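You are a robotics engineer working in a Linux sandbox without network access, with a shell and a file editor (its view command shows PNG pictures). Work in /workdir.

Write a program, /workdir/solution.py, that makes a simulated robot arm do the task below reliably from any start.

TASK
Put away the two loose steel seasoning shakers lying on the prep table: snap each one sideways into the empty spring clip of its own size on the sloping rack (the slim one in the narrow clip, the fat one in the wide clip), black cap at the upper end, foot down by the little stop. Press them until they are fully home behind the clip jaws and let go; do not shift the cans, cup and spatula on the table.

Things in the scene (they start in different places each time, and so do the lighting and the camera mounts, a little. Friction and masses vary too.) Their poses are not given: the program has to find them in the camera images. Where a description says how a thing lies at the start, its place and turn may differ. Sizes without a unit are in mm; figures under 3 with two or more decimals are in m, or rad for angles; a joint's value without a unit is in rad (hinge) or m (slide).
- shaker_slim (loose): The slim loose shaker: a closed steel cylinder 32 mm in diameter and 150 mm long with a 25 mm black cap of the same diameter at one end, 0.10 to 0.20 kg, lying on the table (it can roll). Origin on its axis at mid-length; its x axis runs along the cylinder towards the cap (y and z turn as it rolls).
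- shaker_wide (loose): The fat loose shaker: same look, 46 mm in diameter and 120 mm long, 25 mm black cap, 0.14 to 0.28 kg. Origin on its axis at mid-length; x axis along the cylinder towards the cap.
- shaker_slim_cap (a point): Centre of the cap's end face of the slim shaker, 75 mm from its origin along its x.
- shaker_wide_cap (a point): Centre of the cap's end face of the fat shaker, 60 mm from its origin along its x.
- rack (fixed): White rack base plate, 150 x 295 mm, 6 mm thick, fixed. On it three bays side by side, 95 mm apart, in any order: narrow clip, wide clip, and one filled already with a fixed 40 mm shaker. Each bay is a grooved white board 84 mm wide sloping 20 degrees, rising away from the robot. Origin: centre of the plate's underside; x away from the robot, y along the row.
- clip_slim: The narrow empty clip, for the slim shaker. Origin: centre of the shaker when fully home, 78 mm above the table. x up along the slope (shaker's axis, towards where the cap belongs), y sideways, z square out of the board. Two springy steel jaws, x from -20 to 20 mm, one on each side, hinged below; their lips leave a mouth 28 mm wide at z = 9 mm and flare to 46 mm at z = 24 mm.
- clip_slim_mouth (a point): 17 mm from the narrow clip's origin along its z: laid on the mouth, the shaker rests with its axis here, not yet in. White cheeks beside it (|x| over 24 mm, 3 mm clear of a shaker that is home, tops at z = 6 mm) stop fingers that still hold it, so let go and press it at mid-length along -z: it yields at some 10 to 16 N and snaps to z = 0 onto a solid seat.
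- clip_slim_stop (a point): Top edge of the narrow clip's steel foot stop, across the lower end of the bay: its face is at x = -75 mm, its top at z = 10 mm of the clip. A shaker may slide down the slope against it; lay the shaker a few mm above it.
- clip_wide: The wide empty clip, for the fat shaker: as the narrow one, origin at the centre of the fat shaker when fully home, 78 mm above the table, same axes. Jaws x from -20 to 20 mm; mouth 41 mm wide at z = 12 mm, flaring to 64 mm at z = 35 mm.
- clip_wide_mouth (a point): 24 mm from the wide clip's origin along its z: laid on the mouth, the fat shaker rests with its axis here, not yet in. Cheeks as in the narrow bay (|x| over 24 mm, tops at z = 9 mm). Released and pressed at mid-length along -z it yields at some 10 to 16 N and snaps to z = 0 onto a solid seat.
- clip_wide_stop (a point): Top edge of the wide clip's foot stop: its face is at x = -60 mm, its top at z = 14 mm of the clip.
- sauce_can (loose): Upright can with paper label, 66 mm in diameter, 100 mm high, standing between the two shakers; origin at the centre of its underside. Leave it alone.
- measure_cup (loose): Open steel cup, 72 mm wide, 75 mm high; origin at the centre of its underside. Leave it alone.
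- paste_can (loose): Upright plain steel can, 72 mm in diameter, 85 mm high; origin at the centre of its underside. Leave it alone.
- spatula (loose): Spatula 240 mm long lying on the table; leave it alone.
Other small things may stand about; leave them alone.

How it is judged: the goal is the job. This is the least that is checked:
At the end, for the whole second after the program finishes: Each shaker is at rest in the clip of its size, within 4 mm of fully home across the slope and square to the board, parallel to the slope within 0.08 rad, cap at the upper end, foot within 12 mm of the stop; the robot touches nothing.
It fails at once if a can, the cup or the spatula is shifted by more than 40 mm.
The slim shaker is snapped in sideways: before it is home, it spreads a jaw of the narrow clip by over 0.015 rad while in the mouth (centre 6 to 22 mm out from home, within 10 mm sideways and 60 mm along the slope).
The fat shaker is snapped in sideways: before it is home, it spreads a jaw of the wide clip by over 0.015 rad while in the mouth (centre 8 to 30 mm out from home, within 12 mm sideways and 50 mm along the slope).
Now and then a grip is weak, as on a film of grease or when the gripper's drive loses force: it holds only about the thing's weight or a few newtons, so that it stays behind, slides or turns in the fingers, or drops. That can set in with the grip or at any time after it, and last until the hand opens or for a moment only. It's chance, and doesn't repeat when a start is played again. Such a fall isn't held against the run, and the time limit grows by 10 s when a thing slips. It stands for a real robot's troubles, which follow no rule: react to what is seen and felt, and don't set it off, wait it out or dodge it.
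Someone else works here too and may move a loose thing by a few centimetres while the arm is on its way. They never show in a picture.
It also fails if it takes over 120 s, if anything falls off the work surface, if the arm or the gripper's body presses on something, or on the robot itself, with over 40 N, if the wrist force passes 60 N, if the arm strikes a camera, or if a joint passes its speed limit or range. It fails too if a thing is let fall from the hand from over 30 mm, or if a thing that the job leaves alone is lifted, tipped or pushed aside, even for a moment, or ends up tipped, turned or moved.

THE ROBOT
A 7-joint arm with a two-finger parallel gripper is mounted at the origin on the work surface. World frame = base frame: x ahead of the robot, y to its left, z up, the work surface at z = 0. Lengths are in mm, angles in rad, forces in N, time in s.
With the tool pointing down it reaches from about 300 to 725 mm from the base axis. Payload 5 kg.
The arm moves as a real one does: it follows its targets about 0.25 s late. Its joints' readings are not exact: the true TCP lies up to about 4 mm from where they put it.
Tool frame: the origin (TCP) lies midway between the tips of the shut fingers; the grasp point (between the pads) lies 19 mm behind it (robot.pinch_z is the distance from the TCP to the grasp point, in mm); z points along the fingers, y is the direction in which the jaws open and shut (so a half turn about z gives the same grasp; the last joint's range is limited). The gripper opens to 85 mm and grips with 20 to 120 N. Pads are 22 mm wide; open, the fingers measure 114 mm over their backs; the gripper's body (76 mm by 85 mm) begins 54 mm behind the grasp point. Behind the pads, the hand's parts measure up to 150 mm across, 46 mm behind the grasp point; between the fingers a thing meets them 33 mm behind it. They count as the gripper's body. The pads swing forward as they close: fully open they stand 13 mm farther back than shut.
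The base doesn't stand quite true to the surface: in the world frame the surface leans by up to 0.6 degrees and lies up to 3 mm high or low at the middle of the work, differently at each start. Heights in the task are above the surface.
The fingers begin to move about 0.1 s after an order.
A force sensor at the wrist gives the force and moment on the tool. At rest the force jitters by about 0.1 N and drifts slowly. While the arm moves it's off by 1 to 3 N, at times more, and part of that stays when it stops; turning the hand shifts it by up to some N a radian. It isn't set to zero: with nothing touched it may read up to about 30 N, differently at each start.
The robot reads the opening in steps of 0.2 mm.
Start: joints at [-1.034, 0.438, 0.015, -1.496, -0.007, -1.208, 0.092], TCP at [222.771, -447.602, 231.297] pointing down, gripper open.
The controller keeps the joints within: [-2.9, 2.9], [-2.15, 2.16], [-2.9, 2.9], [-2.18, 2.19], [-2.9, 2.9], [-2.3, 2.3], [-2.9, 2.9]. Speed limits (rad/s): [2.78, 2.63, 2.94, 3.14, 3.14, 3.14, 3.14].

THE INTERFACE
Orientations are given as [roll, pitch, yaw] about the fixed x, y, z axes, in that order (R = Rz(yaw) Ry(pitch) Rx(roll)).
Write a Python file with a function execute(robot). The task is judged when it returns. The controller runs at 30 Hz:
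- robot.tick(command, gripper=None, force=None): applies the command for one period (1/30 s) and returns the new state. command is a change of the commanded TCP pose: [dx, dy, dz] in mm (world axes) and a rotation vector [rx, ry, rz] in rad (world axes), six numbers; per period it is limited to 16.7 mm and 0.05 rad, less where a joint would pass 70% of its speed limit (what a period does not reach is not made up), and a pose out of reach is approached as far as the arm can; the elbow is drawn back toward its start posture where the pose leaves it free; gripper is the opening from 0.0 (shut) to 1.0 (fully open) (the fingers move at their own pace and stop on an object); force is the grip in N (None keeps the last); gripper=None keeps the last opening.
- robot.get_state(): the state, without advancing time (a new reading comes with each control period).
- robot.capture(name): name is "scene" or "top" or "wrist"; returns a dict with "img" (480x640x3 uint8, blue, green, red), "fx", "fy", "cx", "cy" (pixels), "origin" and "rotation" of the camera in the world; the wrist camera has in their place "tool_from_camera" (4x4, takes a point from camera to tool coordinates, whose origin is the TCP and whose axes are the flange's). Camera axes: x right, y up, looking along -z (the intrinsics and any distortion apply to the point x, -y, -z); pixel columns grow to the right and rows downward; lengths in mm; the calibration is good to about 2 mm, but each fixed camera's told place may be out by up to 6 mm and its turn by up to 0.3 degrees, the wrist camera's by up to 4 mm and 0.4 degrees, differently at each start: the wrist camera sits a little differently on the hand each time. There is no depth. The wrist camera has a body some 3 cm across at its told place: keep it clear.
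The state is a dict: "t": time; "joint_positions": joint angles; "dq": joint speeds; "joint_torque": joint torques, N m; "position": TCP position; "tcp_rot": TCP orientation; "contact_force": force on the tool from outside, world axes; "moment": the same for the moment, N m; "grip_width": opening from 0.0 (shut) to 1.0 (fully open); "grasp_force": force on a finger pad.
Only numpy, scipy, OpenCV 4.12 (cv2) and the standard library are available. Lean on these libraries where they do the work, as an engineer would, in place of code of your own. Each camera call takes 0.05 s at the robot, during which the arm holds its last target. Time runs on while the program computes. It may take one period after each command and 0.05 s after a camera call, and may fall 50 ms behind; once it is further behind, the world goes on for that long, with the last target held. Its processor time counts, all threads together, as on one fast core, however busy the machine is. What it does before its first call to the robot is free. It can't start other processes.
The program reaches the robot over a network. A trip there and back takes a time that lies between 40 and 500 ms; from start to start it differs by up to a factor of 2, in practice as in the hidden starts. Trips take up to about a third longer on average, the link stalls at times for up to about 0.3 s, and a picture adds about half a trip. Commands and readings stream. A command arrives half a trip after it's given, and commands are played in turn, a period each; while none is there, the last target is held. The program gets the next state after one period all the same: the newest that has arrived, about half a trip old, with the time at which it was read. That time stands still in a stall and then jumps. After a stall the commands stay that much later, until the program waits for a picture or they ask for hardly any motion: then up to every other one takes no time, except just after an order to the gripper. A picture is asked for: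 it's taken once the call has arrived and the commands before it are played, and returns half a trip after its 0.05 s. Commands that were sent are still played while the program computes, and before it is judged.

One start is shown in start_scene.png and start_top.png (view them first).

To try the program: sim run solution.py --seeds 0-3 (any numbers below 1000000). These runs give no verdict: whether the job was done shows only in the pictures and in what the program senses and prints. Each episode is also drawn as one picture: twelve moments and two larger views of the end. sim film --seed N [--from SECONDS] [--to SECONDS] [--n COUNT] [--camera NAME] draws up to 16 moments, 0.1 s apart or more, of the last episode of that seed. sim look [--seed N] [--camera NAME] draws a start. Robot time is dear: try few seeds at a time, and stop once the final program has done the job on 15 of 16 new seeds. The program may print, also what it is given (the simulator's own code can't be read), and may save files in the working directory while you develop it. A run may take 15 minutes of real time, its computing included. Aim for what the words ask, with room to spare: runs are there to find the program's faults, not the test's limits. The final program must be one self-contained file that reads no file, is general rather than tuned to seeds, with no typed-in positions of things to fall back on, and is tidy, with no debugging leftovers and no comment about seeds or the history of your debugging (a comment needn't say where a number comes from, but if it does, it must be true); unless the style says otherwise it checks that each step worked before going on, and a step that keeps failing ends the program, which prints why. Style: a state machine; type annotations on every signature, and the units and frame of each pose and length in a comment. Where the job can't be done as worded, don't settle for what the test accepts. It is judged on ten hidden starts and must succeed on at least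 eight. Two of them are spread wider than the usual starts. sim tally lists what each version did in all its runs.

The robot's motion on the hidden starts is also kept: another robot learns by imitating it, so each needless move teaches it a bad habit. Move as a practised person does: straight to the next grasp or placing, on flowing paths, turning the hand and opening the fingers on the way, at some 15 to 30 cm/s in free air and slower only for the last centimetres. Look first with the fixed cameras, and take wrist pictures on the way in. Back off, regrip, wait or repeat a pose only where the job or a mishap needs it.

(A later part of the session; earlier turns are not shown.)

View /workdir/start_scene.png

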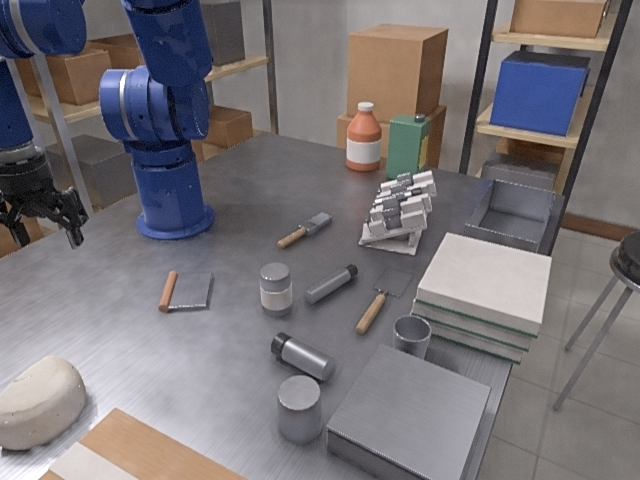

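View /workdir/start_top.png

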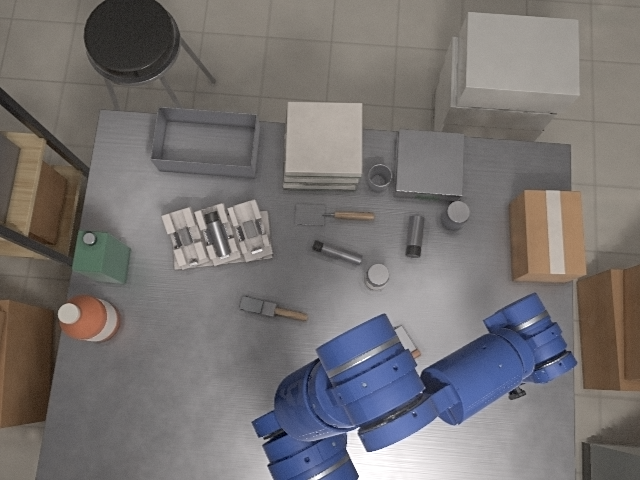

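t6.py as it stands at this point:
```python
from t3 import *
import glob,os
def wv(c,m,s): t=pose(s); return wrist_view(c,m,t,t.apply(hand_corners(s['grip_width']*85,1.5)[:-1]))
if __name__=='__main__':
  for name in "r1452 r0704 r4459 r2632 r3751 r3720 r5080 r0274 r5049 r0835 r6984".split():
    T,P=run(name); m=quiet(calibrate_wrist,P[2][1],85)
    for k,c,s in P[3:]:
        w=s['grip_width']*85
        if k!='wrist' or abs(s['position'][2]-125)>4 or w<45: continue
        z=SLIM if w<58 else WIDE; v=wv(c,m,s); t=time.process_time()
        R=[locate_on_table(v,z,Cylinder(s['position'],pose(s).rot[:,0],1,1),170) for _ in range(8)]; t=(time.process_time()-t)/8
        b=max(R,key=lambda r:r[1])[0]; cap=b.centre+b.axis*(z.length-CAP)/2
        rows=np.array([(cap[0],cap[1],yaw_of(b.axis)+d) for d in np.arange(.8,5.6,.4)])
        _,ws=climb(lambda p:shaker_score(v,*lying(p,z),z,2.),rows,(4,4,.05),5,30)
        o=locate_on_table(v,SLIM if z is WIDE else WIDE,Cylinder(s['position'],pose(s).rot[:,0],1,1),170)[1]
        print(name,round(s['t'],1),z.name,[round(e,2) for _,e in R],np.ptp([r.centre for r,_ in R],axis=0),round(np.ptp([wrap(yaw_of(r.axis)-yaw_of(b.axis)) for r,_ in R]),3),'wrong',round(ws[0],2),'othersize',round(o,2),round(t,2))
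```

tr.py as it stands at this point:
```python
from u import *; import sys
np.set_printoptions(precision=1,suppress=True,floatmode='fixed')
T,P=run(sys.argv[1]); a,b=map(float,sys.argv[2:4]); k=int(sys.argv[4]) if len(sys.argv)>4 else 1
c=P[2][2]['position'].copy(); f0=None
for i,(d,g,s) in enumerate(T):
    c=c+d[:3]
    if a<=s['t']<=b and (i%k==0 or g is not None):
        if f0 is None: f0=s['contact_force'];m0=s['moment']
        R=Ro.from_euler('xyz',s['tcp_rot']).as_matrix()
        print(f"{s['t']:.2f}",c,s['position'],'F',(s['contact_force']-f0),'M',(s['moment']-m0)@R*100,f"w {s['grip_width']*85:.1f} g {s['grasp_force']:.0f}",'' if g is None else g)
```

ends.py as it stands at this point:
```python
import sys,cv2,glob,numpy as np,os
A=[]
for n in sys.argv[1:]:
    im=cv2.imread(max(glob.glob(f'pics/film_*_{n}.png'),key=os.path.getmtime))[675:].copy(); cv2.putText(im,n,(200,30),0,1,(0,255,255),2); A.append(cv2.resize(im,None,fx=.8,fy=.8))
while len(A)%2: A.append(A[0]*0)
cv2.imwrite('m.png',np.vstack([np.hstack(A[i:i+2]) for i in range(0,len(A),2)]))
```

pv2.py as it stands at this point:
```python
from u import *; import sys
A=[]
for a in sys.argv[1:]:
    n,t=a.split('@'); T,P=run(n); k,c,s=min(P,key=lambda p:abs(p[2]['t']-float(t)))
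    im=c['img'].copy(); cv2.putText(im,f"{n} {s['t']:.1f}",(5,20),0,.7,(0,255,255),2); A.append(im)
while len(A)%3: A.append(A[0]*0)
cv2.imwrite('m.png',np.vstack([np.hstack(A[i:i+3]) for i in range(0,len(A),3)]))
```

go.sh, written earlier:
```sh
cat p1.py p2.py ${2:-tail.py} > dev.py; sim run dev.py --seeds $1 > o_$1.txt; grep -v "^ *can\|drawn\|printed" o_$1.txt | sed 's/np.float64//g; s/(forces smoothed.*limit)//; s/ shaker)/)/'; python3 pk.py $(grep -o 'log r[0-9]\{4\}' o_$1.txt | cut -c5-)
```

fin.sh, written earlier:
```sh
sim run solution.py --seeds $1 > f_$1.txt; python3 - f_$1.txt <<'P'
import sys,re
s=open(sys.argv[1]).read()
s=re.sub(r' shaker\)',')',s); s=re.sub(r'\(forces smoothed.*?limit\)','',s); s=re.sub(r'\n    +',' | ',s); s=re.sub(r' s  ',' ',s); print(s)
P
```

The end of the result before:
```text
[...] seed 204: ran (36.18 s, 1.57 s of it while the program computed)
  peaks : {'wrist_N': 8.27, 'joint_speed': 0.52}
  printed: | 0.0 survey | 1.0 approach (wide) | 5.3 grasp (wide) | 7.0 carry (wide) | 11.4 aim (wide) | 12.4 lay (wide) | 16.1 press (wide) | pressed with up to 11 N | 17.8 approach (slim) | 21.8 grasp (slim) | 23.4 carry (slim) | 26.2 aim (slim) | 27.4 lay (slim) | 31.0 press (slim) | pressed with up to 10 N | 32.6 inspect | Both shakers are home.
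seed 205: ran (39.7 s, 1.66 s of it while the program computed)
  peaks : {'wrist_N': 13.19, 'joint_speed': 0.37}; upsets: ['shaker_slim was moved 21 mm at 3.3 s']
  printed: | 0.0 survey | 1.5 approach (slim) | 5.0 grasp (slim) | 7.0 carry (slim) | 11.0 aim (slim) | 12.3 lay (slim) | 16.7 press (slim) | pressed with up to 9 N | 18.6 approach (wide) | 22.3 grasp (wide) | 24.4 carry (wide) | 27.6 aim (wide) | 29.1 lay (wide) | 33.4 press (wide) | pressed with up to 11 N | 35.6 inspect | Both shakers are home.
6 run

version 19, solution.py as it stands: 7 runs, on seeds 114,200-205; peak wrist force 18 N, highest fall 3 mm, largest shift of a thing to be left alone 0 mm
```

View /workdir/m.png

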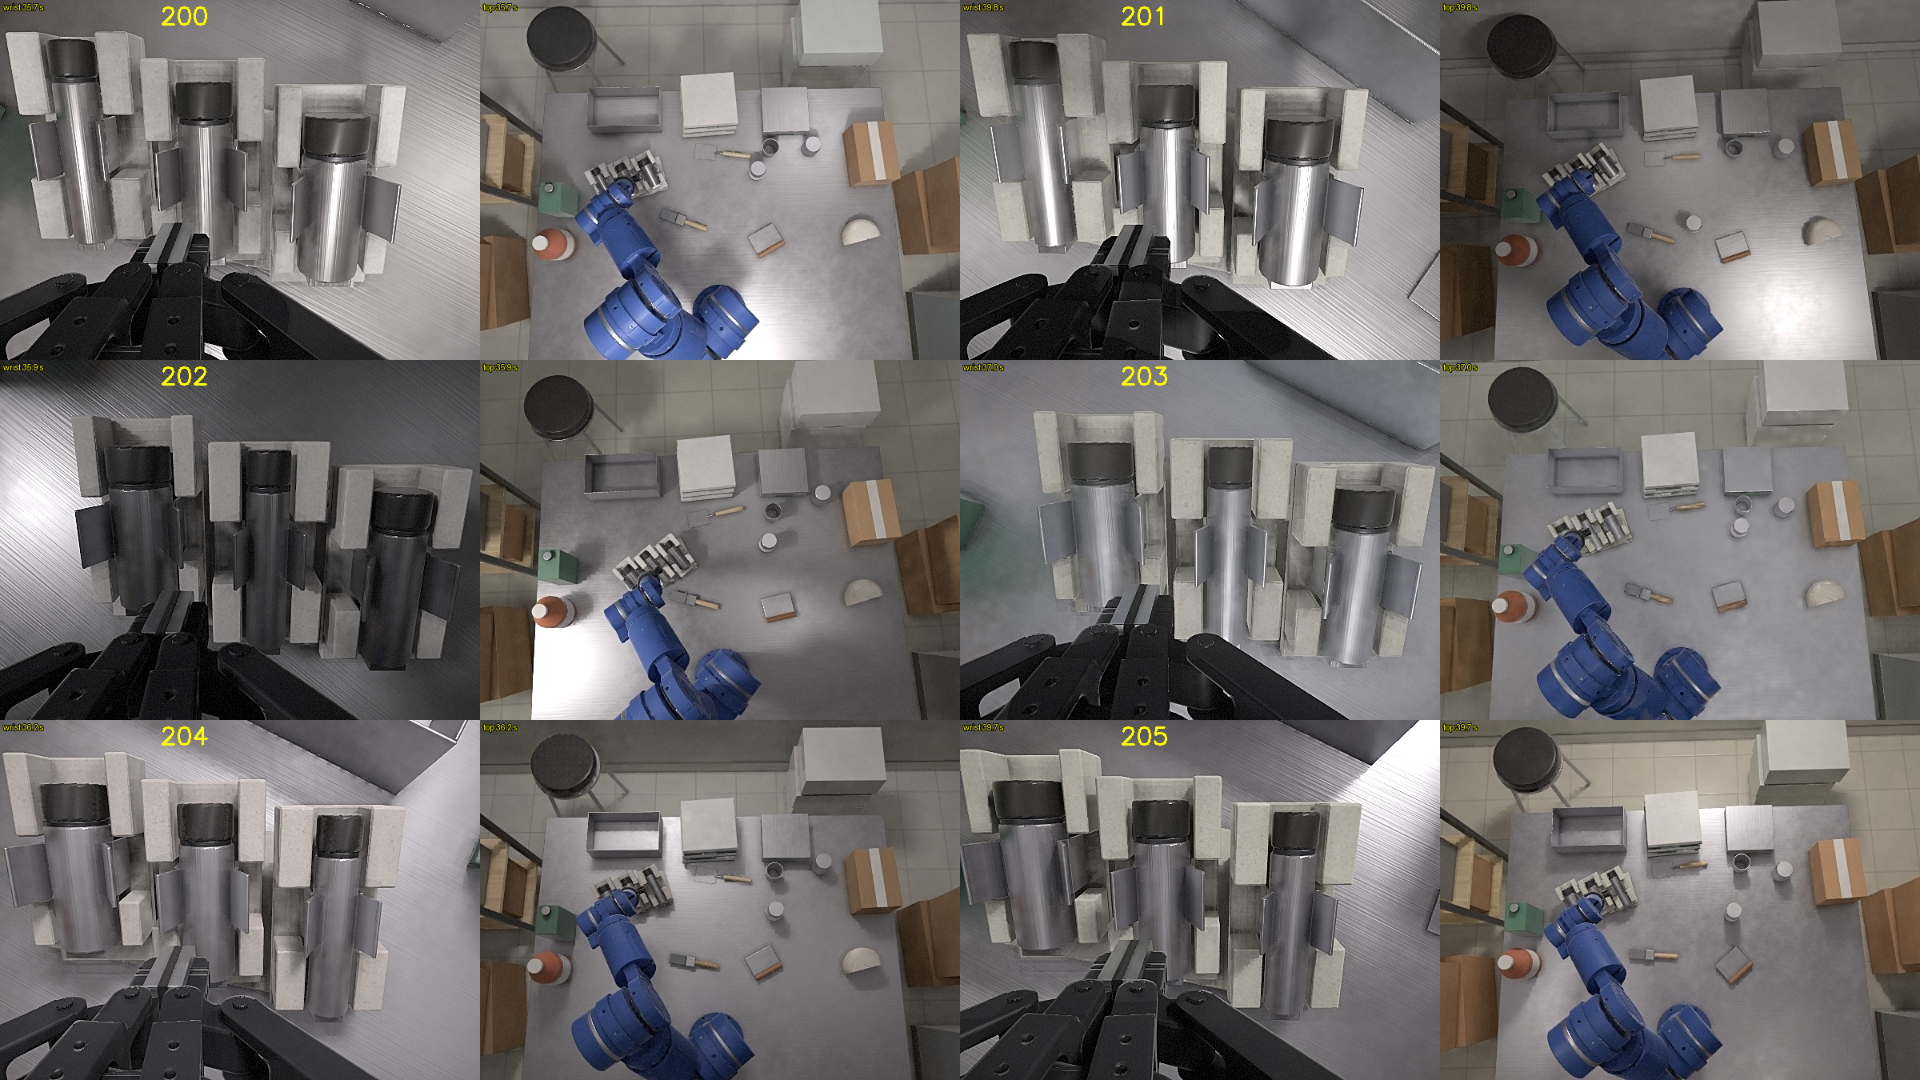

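```bash
cd /workdir && sim film --seed 201 --from 13.8 --to 18.3 --n 16 --camera wrist && cp $(ls -t pics/part* | head -1) m.png; cat > t16.py <<'E'
from t6 import *
n=0;tot=0
for fn in sorted(glob.glob('d/r*.pkl'),key=os.path.getmtime)[-20:]:
    T,P=run(fn[2:7]); t=np.array([s['t'] for _,_,s in T]); d=np.diff(t); same=np.r_[False,d[:-1]==0]
    st=d[(d>.12)&same]; print(fn[2:7],len(st),st.round(2)[:12],round(t[-1]))
E
OMP_NUM_THREADS=1 python3 t16.py
```

View /workdir/m.png

```text
picture: /workdir/pics/part_7_201.png
r6984 0 [] 56
r0835 1 [0.28] 32
r4459 4 [0.24 0.22 0.16 0.19] 32
r5049 4 [0.27 0.12 0.15 0.17] 31
r0274 3 [0.2  0.12 0.18] 34
r5080 2 [0.15 0.14] 32
r3720 2 [0.24 0.13] 35
r3751 7 [0.14 0.23 0.14 0.26 0.18 0.2  0.15] 33
r2632 1 [0.14] 35
r2298 2 [0.17 0.19] 33
r5021 4 [0.17 0.22 0.13 0.29] 70
r2724 1 [0.27] 12
r4818 2 [0.17 0.23] 53
r3689 1 [0.24] 44
r7465 6 [0.17 0.23 0.17 0.24 0.19 0.13] 43
r0138 0 [] 10
r4859 6 [0.28 0.21 0.17 0.18 0.13 0.13] 35
r9842 0 [] 51
r7634 1 [0.22] 40
r6890 3 [0.22 0.21 0.27] 43
```

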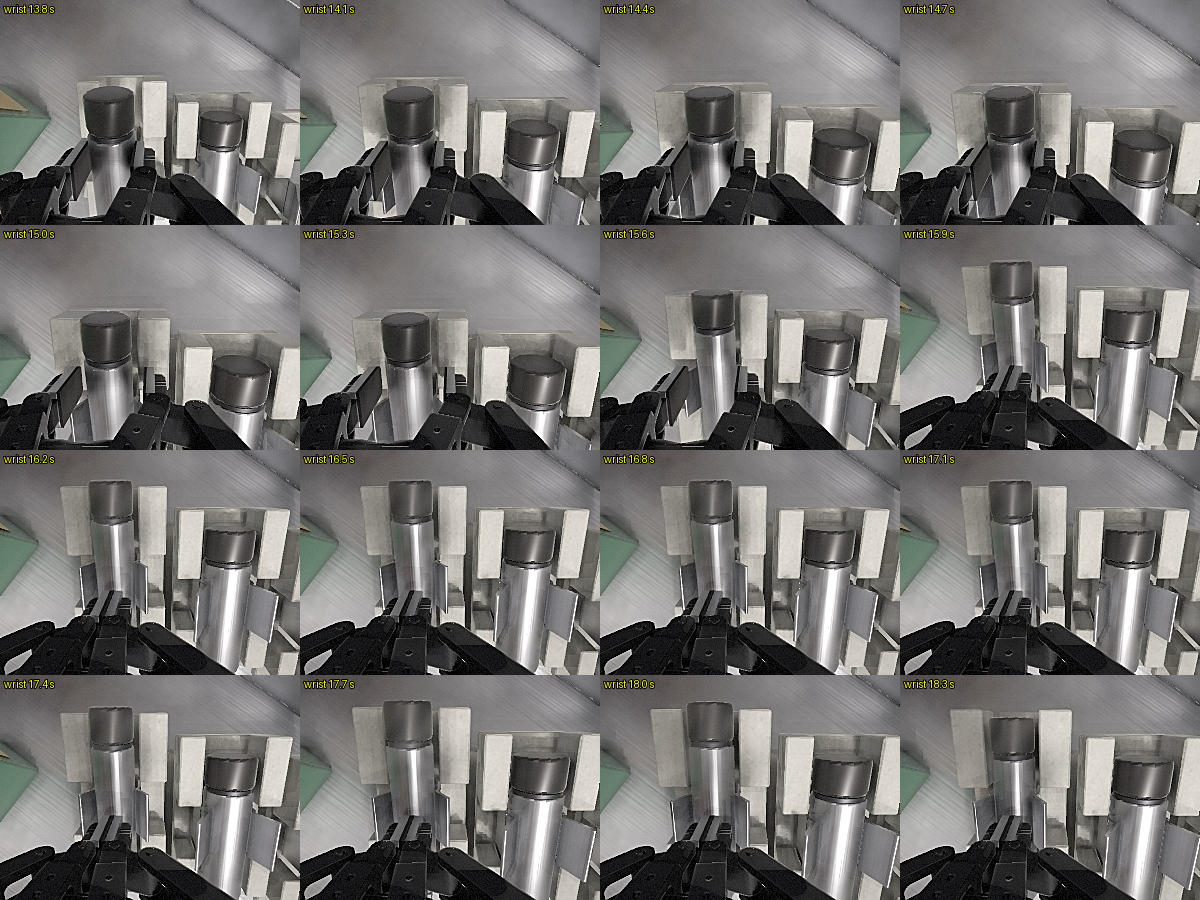

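```bash
cd /workdir && bash go.sh 201 | cut -c1-200 | grep "log\|press\|seed"; n=$(ls -t d | head -1 | cut -c1-5); python3 tr.py $n 15.9 18.6 | cut -c1-125
```

```text
seed 201: ran (37.61 s, 1.56 s of it while the program computed)
    log r4252
     16.5 s  press (slim)
    press 9.3 8.7 12.6/29.8/-0.2 9.0/29.8/-0.0 6.9/28.9/0.6 5.8/22.2/0.1 5.5/14.6/9.3 5.3/10.4/4.6 3.8/8.2/1.8 2.6/6.8/0.1 2.4/6.4/0.1 2.4/5.6/0.2 2.4/4.4/-0.1
             pressed with up to 9 N
     32.2 s  press (wide)
    press 8.8 14.6 15.3/36.1/-0.3 10.5/36.1/0.1 7.8/31.3/0.1 6.2/24.0/8.8 5.5/15.9/3.6 5.5/11.4/-0.1 5.5/9.4/-0.1 5.5/7.4/0.2
             pressed with up to 9 N
15.93 [526.9 451.5 119.5] [529.6 452.7 121.5] F [0.0 0.0 0.0] M [0.0 0.0 0.0] w 0.0 g 0 
16.60 [527.0 451.6 119.1] [527.1 451.2 120.0] F [0.2 0.2 0.0] M [ 0.5  1.4 -0.3] w 0.0 g 0 
16.68 [527.0 452.0 118.5] [527.1 451.2 119.9] F [0.2 0.4 0.0] M [-0.5  0.8  0.4] w 0.0 g 0 
16.70 [527.1 452.5 117.6] [527.1 451.2 119.9] F [0.3 0.3 0.1] M [-0.4  0.8 -0.4] w 0.0 g 0 
16.73 [527.2 453.1 116.3] [527.0 451.2 119.9] F [ 0.2  0.2 -0.0] M [-0.9  0.9 -0.6] w 0.0 g 0 
16.78 [527.4 453.7 114.9] [527.1 451.2 119.9] F [ 0.2  0.4 -0.0] M [-0.5 -0.3  0.2] w 0.0 g 0 
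16.82 [527.6 454.3 113.5] [527.1 451.2 119.9] F [0.2 0.4 0.0] M [ 0.7  0.4 -0.6] w 0.0 g 0 
16.85 [527.9 454.9 112.1] [527.1 451.2 120.0] F [ 0.3  0.2 -0.0] M [-0.6  1.2 -0.2] w 0.0 g 0 
16.88 [528.3 455.2 110.7] [527.1 451.2 120.0] F [0.3 0.1 0.1] M [-0.8  1.3 -0.3] w 0.0 g 0 
16.91 [528.7 455.5 109.3] [527.1 451.2 120.0] F [0.3 0.3 0.0] M [ 0.3  1.1 -0.5] w 0.0 g 0 
16.95 [529.1 455.9 107.9] [527.1 451.2 120.0] F [ 0.3  0.2 -0.1] M [ 0.1  1.3 -0.4] w 0.0 g 0 
16.98 [529.5 456.2 106.5] [527.1 451.2 120.0] F [ 0.2  0.2 -0.0] M [-0.4  0.3 -0.3] w 0.0 g 0 
17.02 [529.9 456.5 105.1] [527.1 451.2 120.0] F [0.2 0.1 0.0] M [-0.2  0.7  0.2] w 0.0 g 0 
17.05 [530.2 456.7 103.9] [527.1 451.2 120.0] F [ 0.2  0.2 -0.1] M [ 0.5  0.6 -0.2] w 0.0 g 0 
17.08 [530.6 457.0 102.8] [527.1 451.3 120.0] F [ 0.2  0.2 -0.1] M [-0.5  0.5 -0.5] w 0.0 g 0 
17.12 [530.8 457.2 101.9] [527.2 451.4 120.1] F [ 0.3  0.1 -0.1] M [-0.4  1.3  0.3] w 0.0 g 0 
17.15 [531.0 457.3 101.1] [527.2 451.7 120.1] F [ 0.2  0.1 -0.1] M [-0.4 -0.5 -0.7] w 0.0 g 0 
17.18 [531.2 457.5 100.5] [527.3 452.0 120.2] F [0.0 0.3 0.0] M [-0.4  0.4  0.4] w 0.0 g 0 
17.21 [531.4 457.6  99.9] [527.4 452.3 120.3] F [0.2 0.1 0.0] M [-1.6  0.9 -0.4] w 0.0 g 0 
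17.24 [531.6 457.7  99.3] [527.5 452.7 120.5] F [ 0.1 -0.0  0.1] M [ 0.2  0.3 -0.2] w 0.0 g 0 
17.28 [531.7 457.8  98.9] [527.7 453.3 120.4] F [-0.0  0.1  0.7] M [ 0.3  2.5 -0.4] w 0.0 g 0 
17.32 [531.8 457.9  98.5] [527.7 453.7 119.8] F [0.0 0.0 0.7] M [ 0.5  3.0 -0.7] w 0.0 g 0 
17.35 [531.9 458.0  98.2] [527.6 453.9 118.5] F [-0.1  0.3  0.7] M [ 0.5  2.9 -0.6] w 0.0 g 0 
17.38 [532.0 458.0  97.9] [527.5 453.9 116.6] F [-0.5  0.3  0.3] M [-0.9  2.0 -0.0] w 0.0 g 0 
17.41 [532.1 458.1  97.6] [527.3 453.9 114.9] F [-0.5  0.1 -0.1] M [-0.4 -0.1  0.1] w 0.0 g 0 
17.44 [532.1 458.1  97.4] [527.3 453.9 112.6] F [-0.6  0.2 -0.1] M [-1.0  0.3  0.0] w 0.0 g 0 
17.48 [532.2 458.2  97.2] [527.4 454.1 110.4] F [-0.5  0.6 -0.4] M [ 0.3 -0.4 -0.9] w 0.0 g 0 
17.51 [532.2 458.2  97.2] [527.7 454.5 108.4] F [0.2 0.2 0.1] M [0.1 1.0 0.3] w 0.0 g 0 
17.54 [532.2 458.2  97.2] [528.1 454.9 106.6] F [-1.1 -0.1  2.5] M [ 1.2 -0.4  0.0] w 0.0 g 2 
17.57 [532.2 458.2  97.2] [528.5 455.4 105.2] F [-2.6 -2.1  8.6] M [-3.0 -7.8 -0.9] w 0.0 g 5 
17.60 [532.2 458.2  97.2] [528.8 455.7 104.3] F [-2.8 -2.3  7.5] M [ -1.0 -15.1  -0.8] w 0.0 g 4 
17.63 [532.2 458.2  97.2] [529.2 456.1 103.2] F [-2.3 -1.9  6.6] M [ -1.9 -12.1  -0.7] w 0.0 g 4 
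17.68 [532.2 458.2  97.2] [529.5 456.5 102.1] F [-1.8 -1.6  5.4] M [-1.2 -7.1 -1.0] w 0.0 g 3 
17.71 [532.3 458.2  97.0] [529.6 456.7 101.3] F [-1.0 -1.4  4.3] M [-2.1 -3.1 -1.5] w 0.0 g 2 
17.74 [532.3 458.3  96.7] [529.8 456.9 100.6] F [-0.9 -1.0  3.3] M [-2.3 -0.5 -2.1] w 0.0 g 2 
17.77 [532.4 458.4  96.3] [529.9 457.0 100.1] F [-0.7 -0.8  2.4] M [-2.4 -2.4 -1.1] w 0.0 g 1 
17.80 [532.6 458.5  96.0] [530.0 457.1  99.7] F [-0.6 -0.5  2.0] M [-2.4 -5.3 -0.7] w 0.0 g 1 
17.83 [532.7 458.6  95.6] [530.1 457.3  99.2] F [-0.6 -0.8  1.5] M [-2.9 -9.0 -1.1] w 0.0 g 1 
17.88 [532.8 458.6  95.2] [530.5 457.5  98.8] F [-0.5 -0.4  0.6] M [ 3.0 -7.6 -0.6] w 0.0 g 0 
17.92 [532.8 458.7  95.0] [530.8 457.6  98.5] F [ 0.2 -0.2  0.1] M [ 0.4 -1.1 -1.7] w 0.0 g 0 
17.95 [532.9 458.7  94.7] [531.0 457.8  98.4] F [ 0.1 -0.2  0.2] M [ 0.7  1.8 -0.1] w 0.0 g 0 
17.98 [533.0 458.8  94.5] [531.2 457.9  98.2] F [ 0.1 -0.1  0.1] M [0.7 1.3 0.0] w 0.0 g 0 
18.01 [533.0 458.8  94.3] [531.3 458.0  98.1] F [ 0.2 -0.0 -0.0] M [ 0.0  0.3 -0.6] w 0.0 g 0 
18.03 [533.0 458.8  94.3] [531.4 458.1  98.0] F [-0.1 -0.1 -0.2] M [-0.9  2.2  0.2] w 0.0 g 0 
18.05 [533.0 458.8  94.3] [531.4 458.1  98.0] F [-0.1  0.1  0.2] M [ 0.2  1.7 -0.6] w 0.0 g 0 
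18.08 [533.0 458.8  94.3] [531.5 458.2  97.9] F [-0.1  0.2  0.1] M [-0.2  1.4 -0.7] w 0.0 g 0 
18.14 [533.0 458.8  94.3] [531.7 458.3  97.8] F [0.1 0.0 0.1] M [-0.3  1.6 -0.3] w 0.0 g 0 
18.18 [533.0 458.8  94.3] [531.8 458.4  97.6] F [0.0 0.0 0.3] M [ 0.1  2.0 -0.9] w 0.0 g 0 
18.22 [533.0 458.8  94.3] [531.9 458.5  97.5] F [ 0.1  0.0 -0.0] M [-0.1  1.2 -0.6] w 0.0 g 0 
18.24 [533.0 458.8  94.3] [531.9 458.6  97.4] F [0.1 0.0 0.2] M [ 0.6  2.5 -0.7] w 0.0 g 0 
18.27 [533.0 458.8  94.3] [532.0 458.7  97.1] F [-0.1 -0.0  0.3] M [ 0.1  1.6 -0.8] w 0.0 g 0 
18.30 [533.0 458.8  94.3] [532.1 458.7  96.9] F [ 0.0 -0.0  0.1] M [-0.4  1.8 -0.9] w 0.0 g 0 
18.33 [533.0 458.8  94.3] [532.1 458.8  96.6] F [-0.2 -0.1  0.1] M [0.5 1.6 0.5] w 0.0 g 0 
18.38 [533.0 458.8  94.3] [532.2 458.9  96.2] F [ 0.0 -0.1 -0.1] M [ 0.9  1.2 -0.5] w 0.0 g 0 
18.41 [533.0 458.8  94.3] [532.2 458.9  95.9] F [-0.1  0.0  0.1] M [ 0.2  0.9 -0.3] w 0.0 g 0 
18.45 [533.0 458.8  94.4] [532.3 459.0  95.5] F [ 0.2 -0.1  0.1] M [-0.5  0.7 -1.2] w 0.0 g 0 
18.48 [532.9 458.8  94.6] [532.3 459.0  95.2] F [-0.1 -0.0  0.0] M [-1.0  1.7 -0.1] w 0.0 g 0 
18.52 [532.8 458.7  95.0] [532.3 459.1  95.0] F [ 0.1 -0.1  0.1] M [-0.1  1.6 -0.4] w 0.0 g 0 
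18.55 [532.6 458.5  95.8] [532.4 459.1  94.9] F [-0.1  0.1 -0.0] M [-0.4  0.9 -0.7] w 0.0 g 0 
18.58 [532.3 458.2  97.0] [532.4 459.1  94.8] F [-0.2  0.2  0.1] M [ 1.7  1.2 -2.0] w 0.0 g 0
```

```bash
cd /workdir && bash fin.sh 206-210 | grep -v drawn; sim tally | tail -2;  bash fin.sh 211-215 | grep -v drawn; sim tally | tail -2; python3 ends.py 206 207 208 209 210 211 212 213 214 215
```

View /workdir/m.png

```text
seed 206: ran (37.75 s, 1.64 s of it while the program computed)
  peaks : {'wrist_N': 8.7, 'joint_speed': 0.43}; upsets: ['shaker_slim was moved 22 mm at 20.4 s']
  printed: | 0.0 survey | 1.4 approach (wide) | 6.0 grasp (wide) | 7.8 carry (wide) | 11.1 aim (wide) | 12.4 lay (wide) | 16.5 press (wide) | pressed with up to 11 N | 18.5 approach (slim) | 21.8 grasp (slim) | 23.7 carry (slim) | 26.6 aim (slim) | 28.1 lay (slim) | 32.0 press (slim) | pressed with up to 11 N | 34.0 inspect | Both shakers are home.
seed 207: ran (36.53 s, 1.58 s of it while the program computed)
  peaks : {'wrist_N': 7.69, 'joint_speed': 0.32}; upsets: ['shaker_slim was moved 16 mm at 3.1 s']
  printed: | 0.0 survey | 1.4 approach (slim) | 4.7 grasp (slim) | 6.6 carry (slim) | 10.3 aim (slim) | 11.4 lay (slim) | 15.5 press (slim) | pressed with up to 9 N | 17.4 approach (wide) | 21.3 grasp (wide) | 23.1 carry (wide) | 25.6 aim (wide) | 26.8 lay (wide) | 30.8 press (wide) | pressed with up to 9 N | 32.4 inspect | Both shakers are home.
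seed 208: ran (44.09 s, 1.68 s of it while the program computed)
  peaks : {'wrist_N': 9.54, 'joint_speed': 0.47}
  printed: | 0.0 survey | 1.4 approach (slim) | 5.6 grasp (slim) | 11.7 carry (slim) | 15.7 aim (slim) | 17.4 lay (slim) | 21.6 press (slim) | pressed with up to 10 N | 23.5 approach (wide) | 27.2 grasp (wide) | 29.3 carry (wide) | 32.6 aim (wide) | 34.1 lay (wide) | 38.2 press (wide) | pressed with up to 11 N | 40.4 inspect | Both shakers are home.
seed 209: ran (36.08 s, 1.69 s of it while the program computed)
  peaks : {'wrist_N': 12.6, 'joint_speed': 0.57}
  printed: | 0.0 survey | 1.1 approach (wide) | 4.5 grasp (wide) | 6.4 carry (wide) | 10.5 aim (wide) | 12.0 lay (wide) | 16.1 press (wide) | pressed with up to 10 N | 17.9 approach (slim) | 21.3 grasp (slim) | 23.0 carry (slim) | 25.8 aim (slim) | 27.1 lay (slim) | 30.9 press (slim) | pressed with up to 2 N | 32.4 inspect | Both shakers are home.
seed 210: ran (24.16 s, 1.25 s of it while the program computed)
  peaks : {'wrist_N': 9.0, 'joint_speed': 0.32}; upsets: ['shaker_slim was moved 23 mm at 20.5 s']
  printed: | 0.0 survey | 1.4 approach (wide) | 4.7 grasp (wide) | 6.5 carry (wide) | 10.6 aim (wide) | 11.7 lay (wide) | 15.8 press (wide) | pressed with up to 11 N | 17.8 approach (slim) | 22.5 grasp (slim) | Stopped: no room for the fingers round the slim shaker.
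5 run

version 19, solution.py as it stands: 12 runs, on seeds 114,200-210; peak wrist force 18 N, highest fall 4 mm, largest shift of a thing to be left alone 0 mm
version 20, dev.py: 1 runs, on seeds 201; peak wrist force 17 N, highest fall 4 mm, largest shift of a thing to be left alone 0 mm
seed 211: ran (43.13 s, 1.66 s of it while the program computed)
  peaks : {'wrist_N': 18.84, 'joint_speed': 0.5}; upsets: ['shaker_slim was moved 22 mm at 10.4 s']
  printed: | 0.0 survey | 1.6 approach (wide) | 5.6 grasp (wide) | 7.5 carry (wide) | 11.8 aim (wide) | 13.7 lay (wide) | 18.0 press (wide) | pressed with up to 11 N | 20.1 approach (slim) | 24.8 grasp (slim) | 26.7 carry (slim) | 30.8 aim (slim) | 32.2 lay (slim) | 36.8 press (slim) | pressed with up to 10 N | 39.0 inspect | Both shakers are home.
seed 212: ran (36.99 s, 1.77 s of it while the program computed)
  peaks : {'wrist_N': 8.59, 'joint_speed': 0.44}
  printed: | 0.0 survey | 1.4 approach (slim) | 5.0 grasp (wide) | 7.0 carry (wide) | 10.2 aim (wide) | 11.3 lay (wide) | 15.5 press (wide) | pressed with up to 9 N | 17.8 approach (slim) | 21.7 grasp (slim) | 23.5 carry (slim) | 26.2 aim (slim) | 27.4 lay (slim) | 31.5 press (slim) | pressed with up to 9 N | 33.1 inspect | Both shakers are home.
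seed 213: ran (32.71 s, 1.59 s of it while the program computed)
  peaks : {'wrist_N': 10.87, 'joint_speed': 0.44}
  printed: | 0.0 survey | 1.1 approach (slim) | 4.6 grasp (slim) | 6.3 carry (slim) | 9.3 aim (slim) | 10.2 lay (slim) | 13.8 press (slim) | pressed with up to 10 N | 15.6 approach (wide) | 18.3 grasp (wide) | 20.0 carry (wide) | 22.6 aim (wide) | 23.7 lay (wide) | 27.4 press (wide) | pressed with up to 11 N | 29.2 inspect | Both shakers are home.
seed 214: ran (35.23 s, 1.69 s of it while the program computed)
  peaks : {'wrist_N': 16.02, 'joint_speed': 0.23}; upsets: ['shaker_slim was moved 24 mm at 9.0 s']
  printed: | 0.0 survey | 1.1 approach (wide) | 4.6 grasp (wide) | 6.8 carry (wide) | 10.5 aim (wide) | 11.7 lay (wide) | 15.8 press (wide) | pressed with up to 9 N | 17.7 approach (slim) | 20.7 grasp (slim) | 22.5 carry (slim) | 24.9 aim (slim) | 25.9 lay (slim) | 29.7 press (slim) | pressed with up to 9 N | 31.7 inspect | Both shakers are home.
seed 215: ran (36.69 s, 1.65 s of it while the program computed)
  peaks : {'wrist_N': 7.77, 'joint_speed': 0.47}; upsets: ['shaker_slim was moved 25 mm at 7.0 s']
  printed: | 0.0 survey | 1.0 approach (wide) | 5.6 grasp (wide) | 7.4 carry (wide) | 10.8 aim (wide) | 11.8 lay (wide) | 15.9 press (wide) | pressed with up to 10 N | 17.5 approach (slim) | 21.3 grasp (slim) | 23.0 carry (slim) | 26.4 aim (slim) | 27.5 lay (slim) | 31.4 press (slim) | pressed with up to 8 N | 33.2 inspect | Both shakers are home.
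5 run

version 19, solution.py as it stands: 17 runs, on seeds 114,200-215; peak wrist force 19 N, highest fall 4 mm, largest shift of a thing to be left alone 0 mm
version 20, dev.py: 1 runs, on seeds 201; peak wrist force 17 N, highest fall 4 mm, largest shift of a thing to be left alone 0 mm
```

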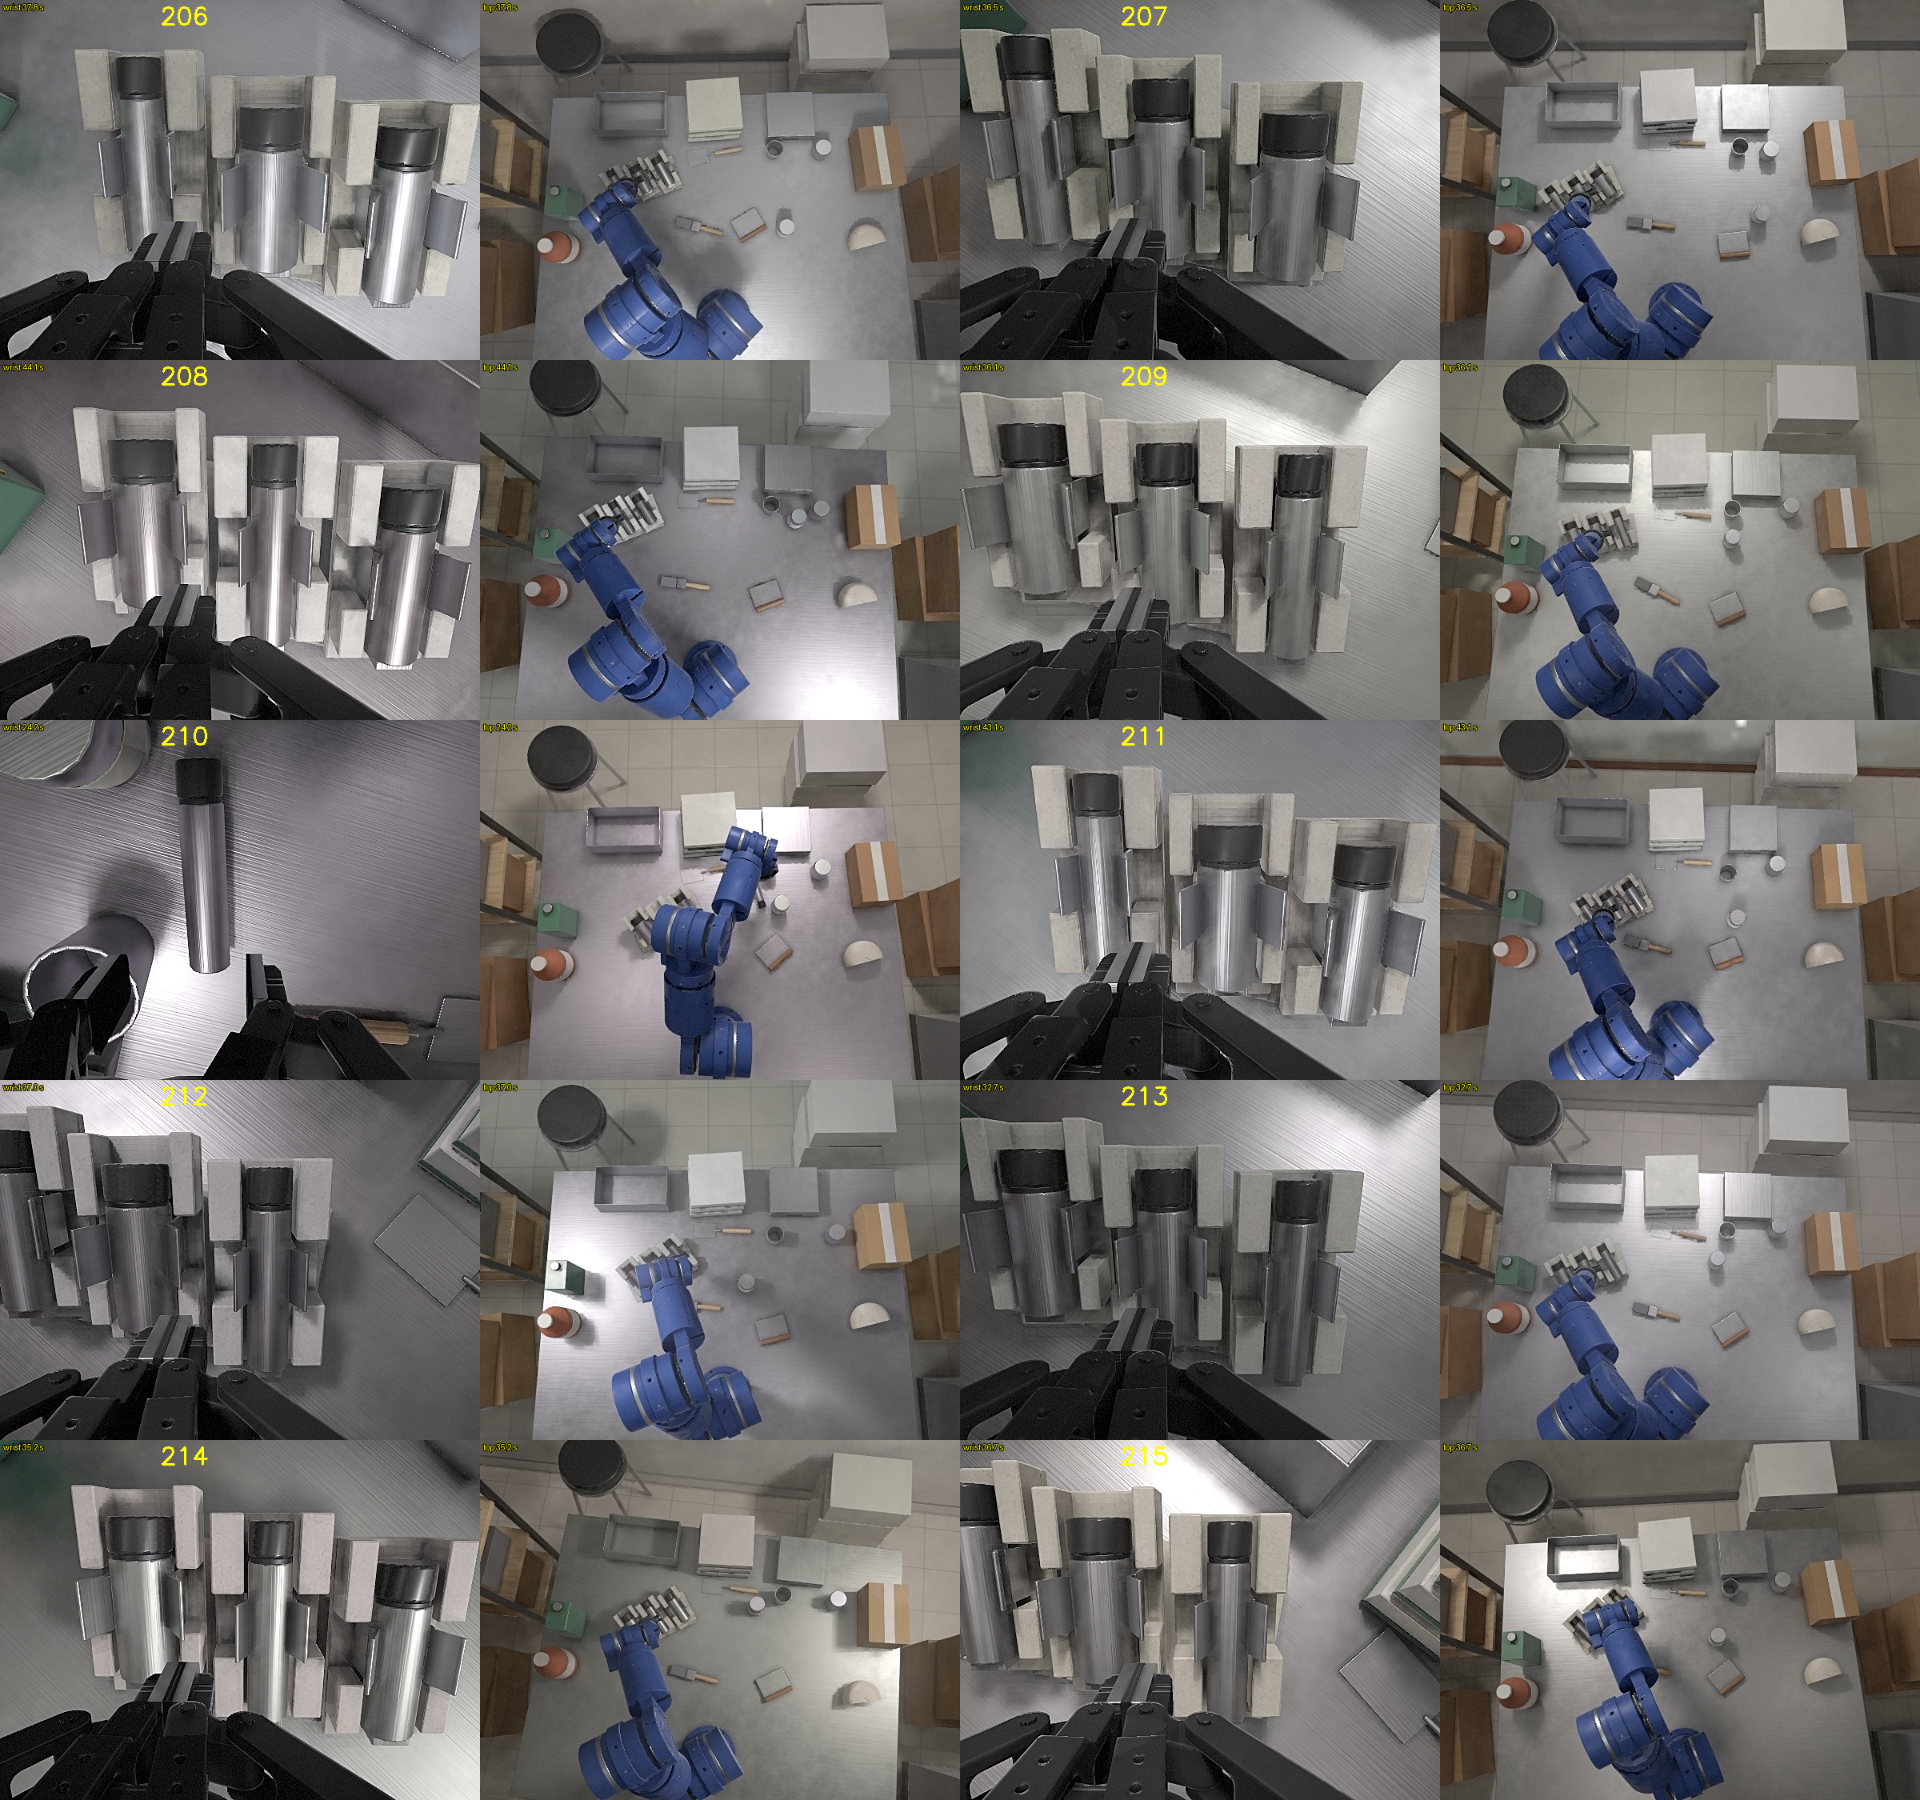

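```bash
cd /workdir && sim film --seed 208 --from 5.4 --to 12.2 --n 16 --camera scene && cp $(ls -t pics/part* | head -1) m2.png; python3 - <<'E'
import cv2,glob,os,numpy as np
im=cv2.imread(max(glob.glob('pics/film_*_210.png'),key=os.path.getmtime))[675:,:600]
c=cv2.GaussianBlur(im.astype(np.float32),(0,0),1.3)+12; w=np.log((c[...,1]+c[...,2])/(2*c[...,0])); m=np.median(w[:300])
o=im.copy(); o[w>m+.22]=(0,0,255); print(m,np.percentile(w,[1,99]))
cv2.imwrite('m.png',cv2.resize(np.hstack([im,o]),None,fx=1.5,fy=1.5))
E
```

View /workdir/m.png

View /workdir/m2.png

```text
picture: /workdir/pics/part_8_208.png
-0.024480613 [-0.06885591  0.05346157]
```

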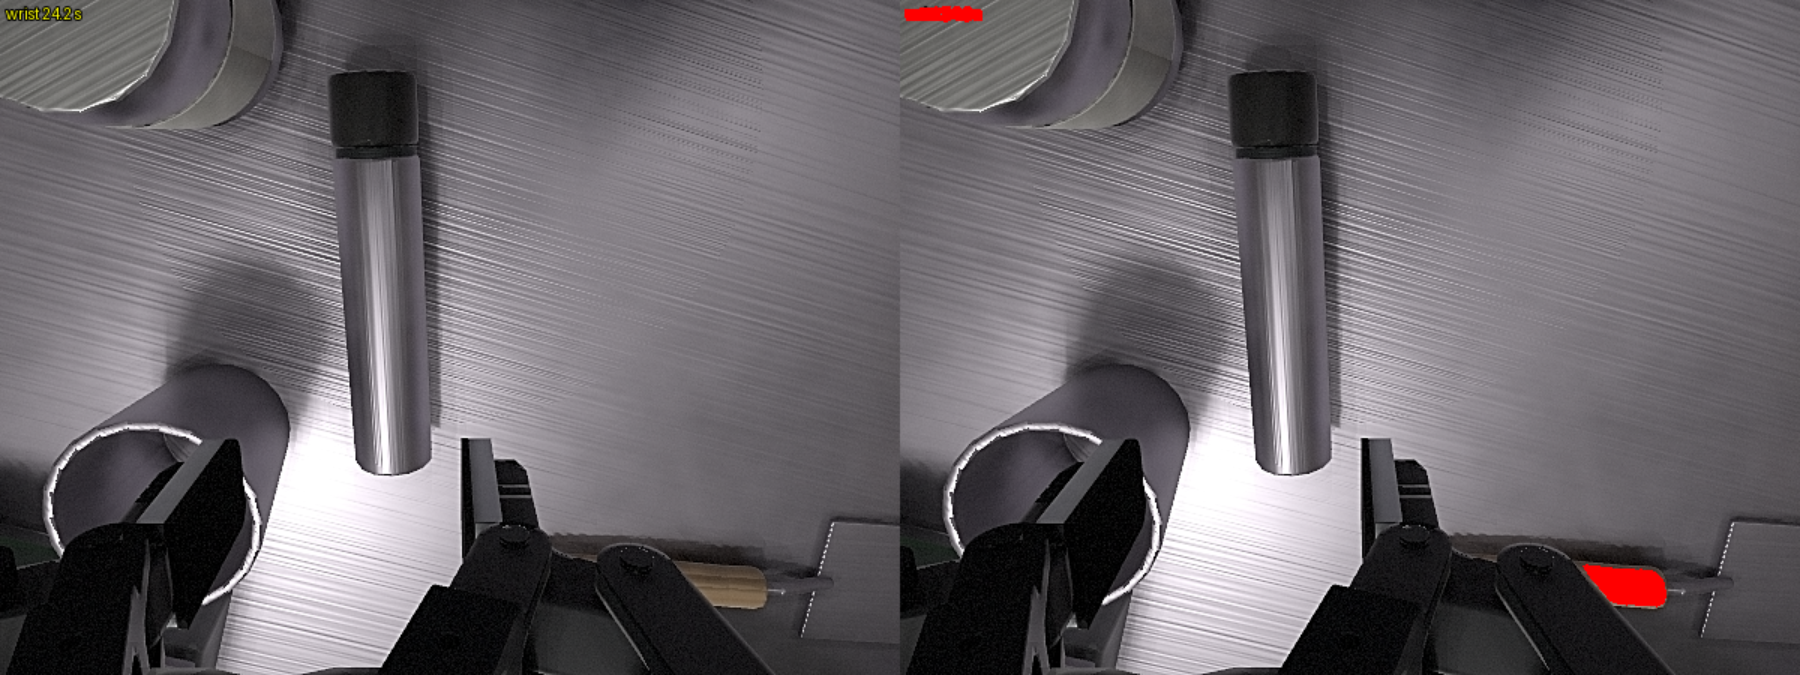

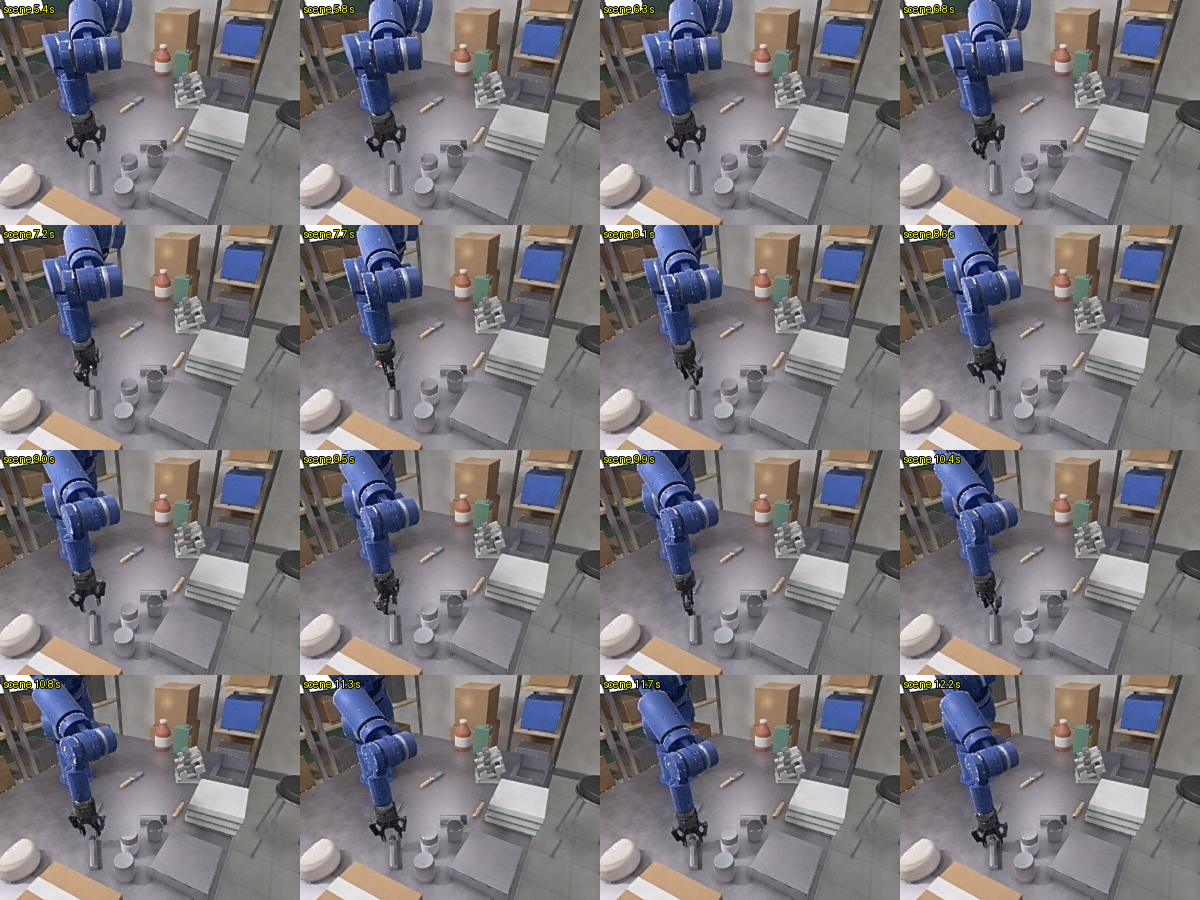

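```bash
cd /workdir && grep -n -i "open(\|seed\|pickle\|import \|print(" solution.py; wc -l solution.py; sim tally | grep "as it stands"; python3 pv2.py r6890@35.3 r6890@20.7 r3689@23.5
```

View /workdir/m.png

```text
9:from __future__ import annotations
11:import itertools
12:from collections import Counter
13:from dataclasses import dataclass, replace
14:from enum import Enum, auto
15:from typing import Any, Callable, Sequence
17:import cv2
18:import numpy as np
19:from scipy.optimize import least_squares
20:from scipy.spatial import KDTree
21:from scipy.spatial.transform import Rotation
1038:            print(f"{self.arm.state['t']:5.1f} s  {name}")
1040:        print("Both shakers are home.")
1250:        print(f"         pressed with up to {peak:.0f} N")
1330:        print(f"Stopped: {failure}.")
1330 solution.py
version 19, solution.py as it stands: 17 runs, on seeds 114,200-215; peak wrist force 19 N, highest fall 4 mm, largest shift of a thing to be left alone 0 mm
```

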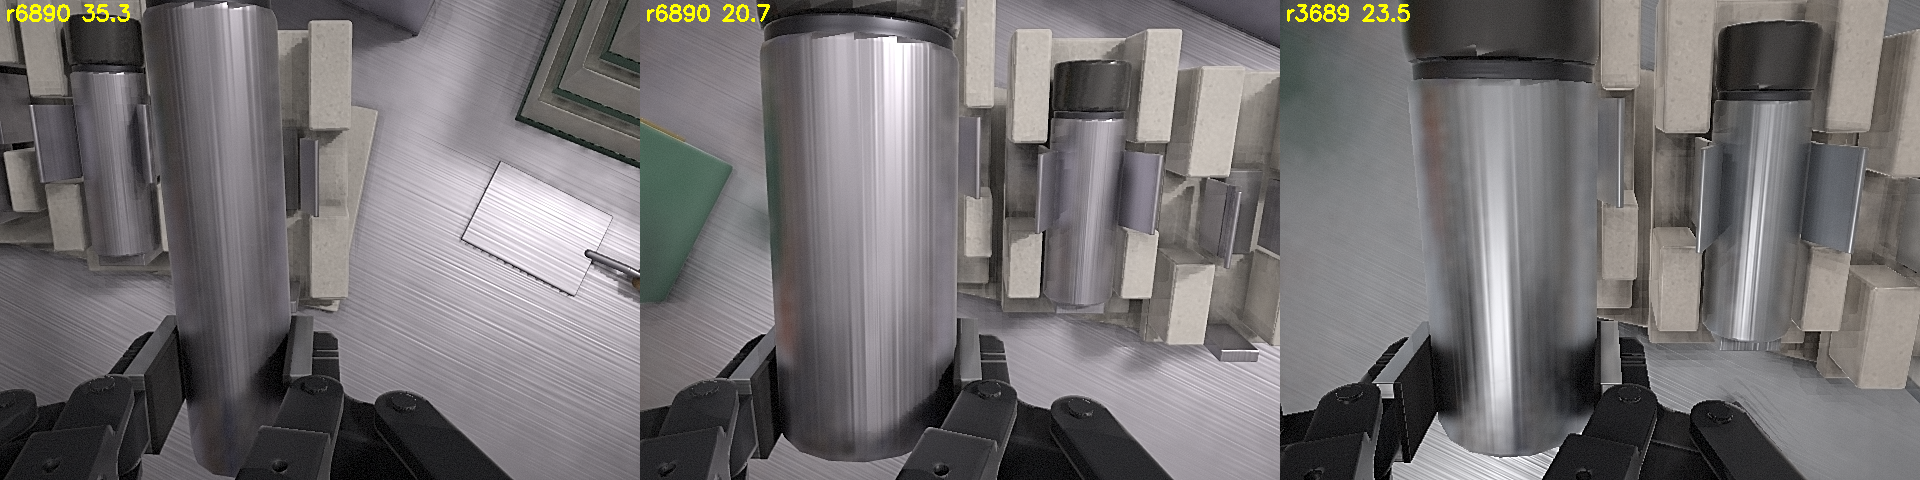

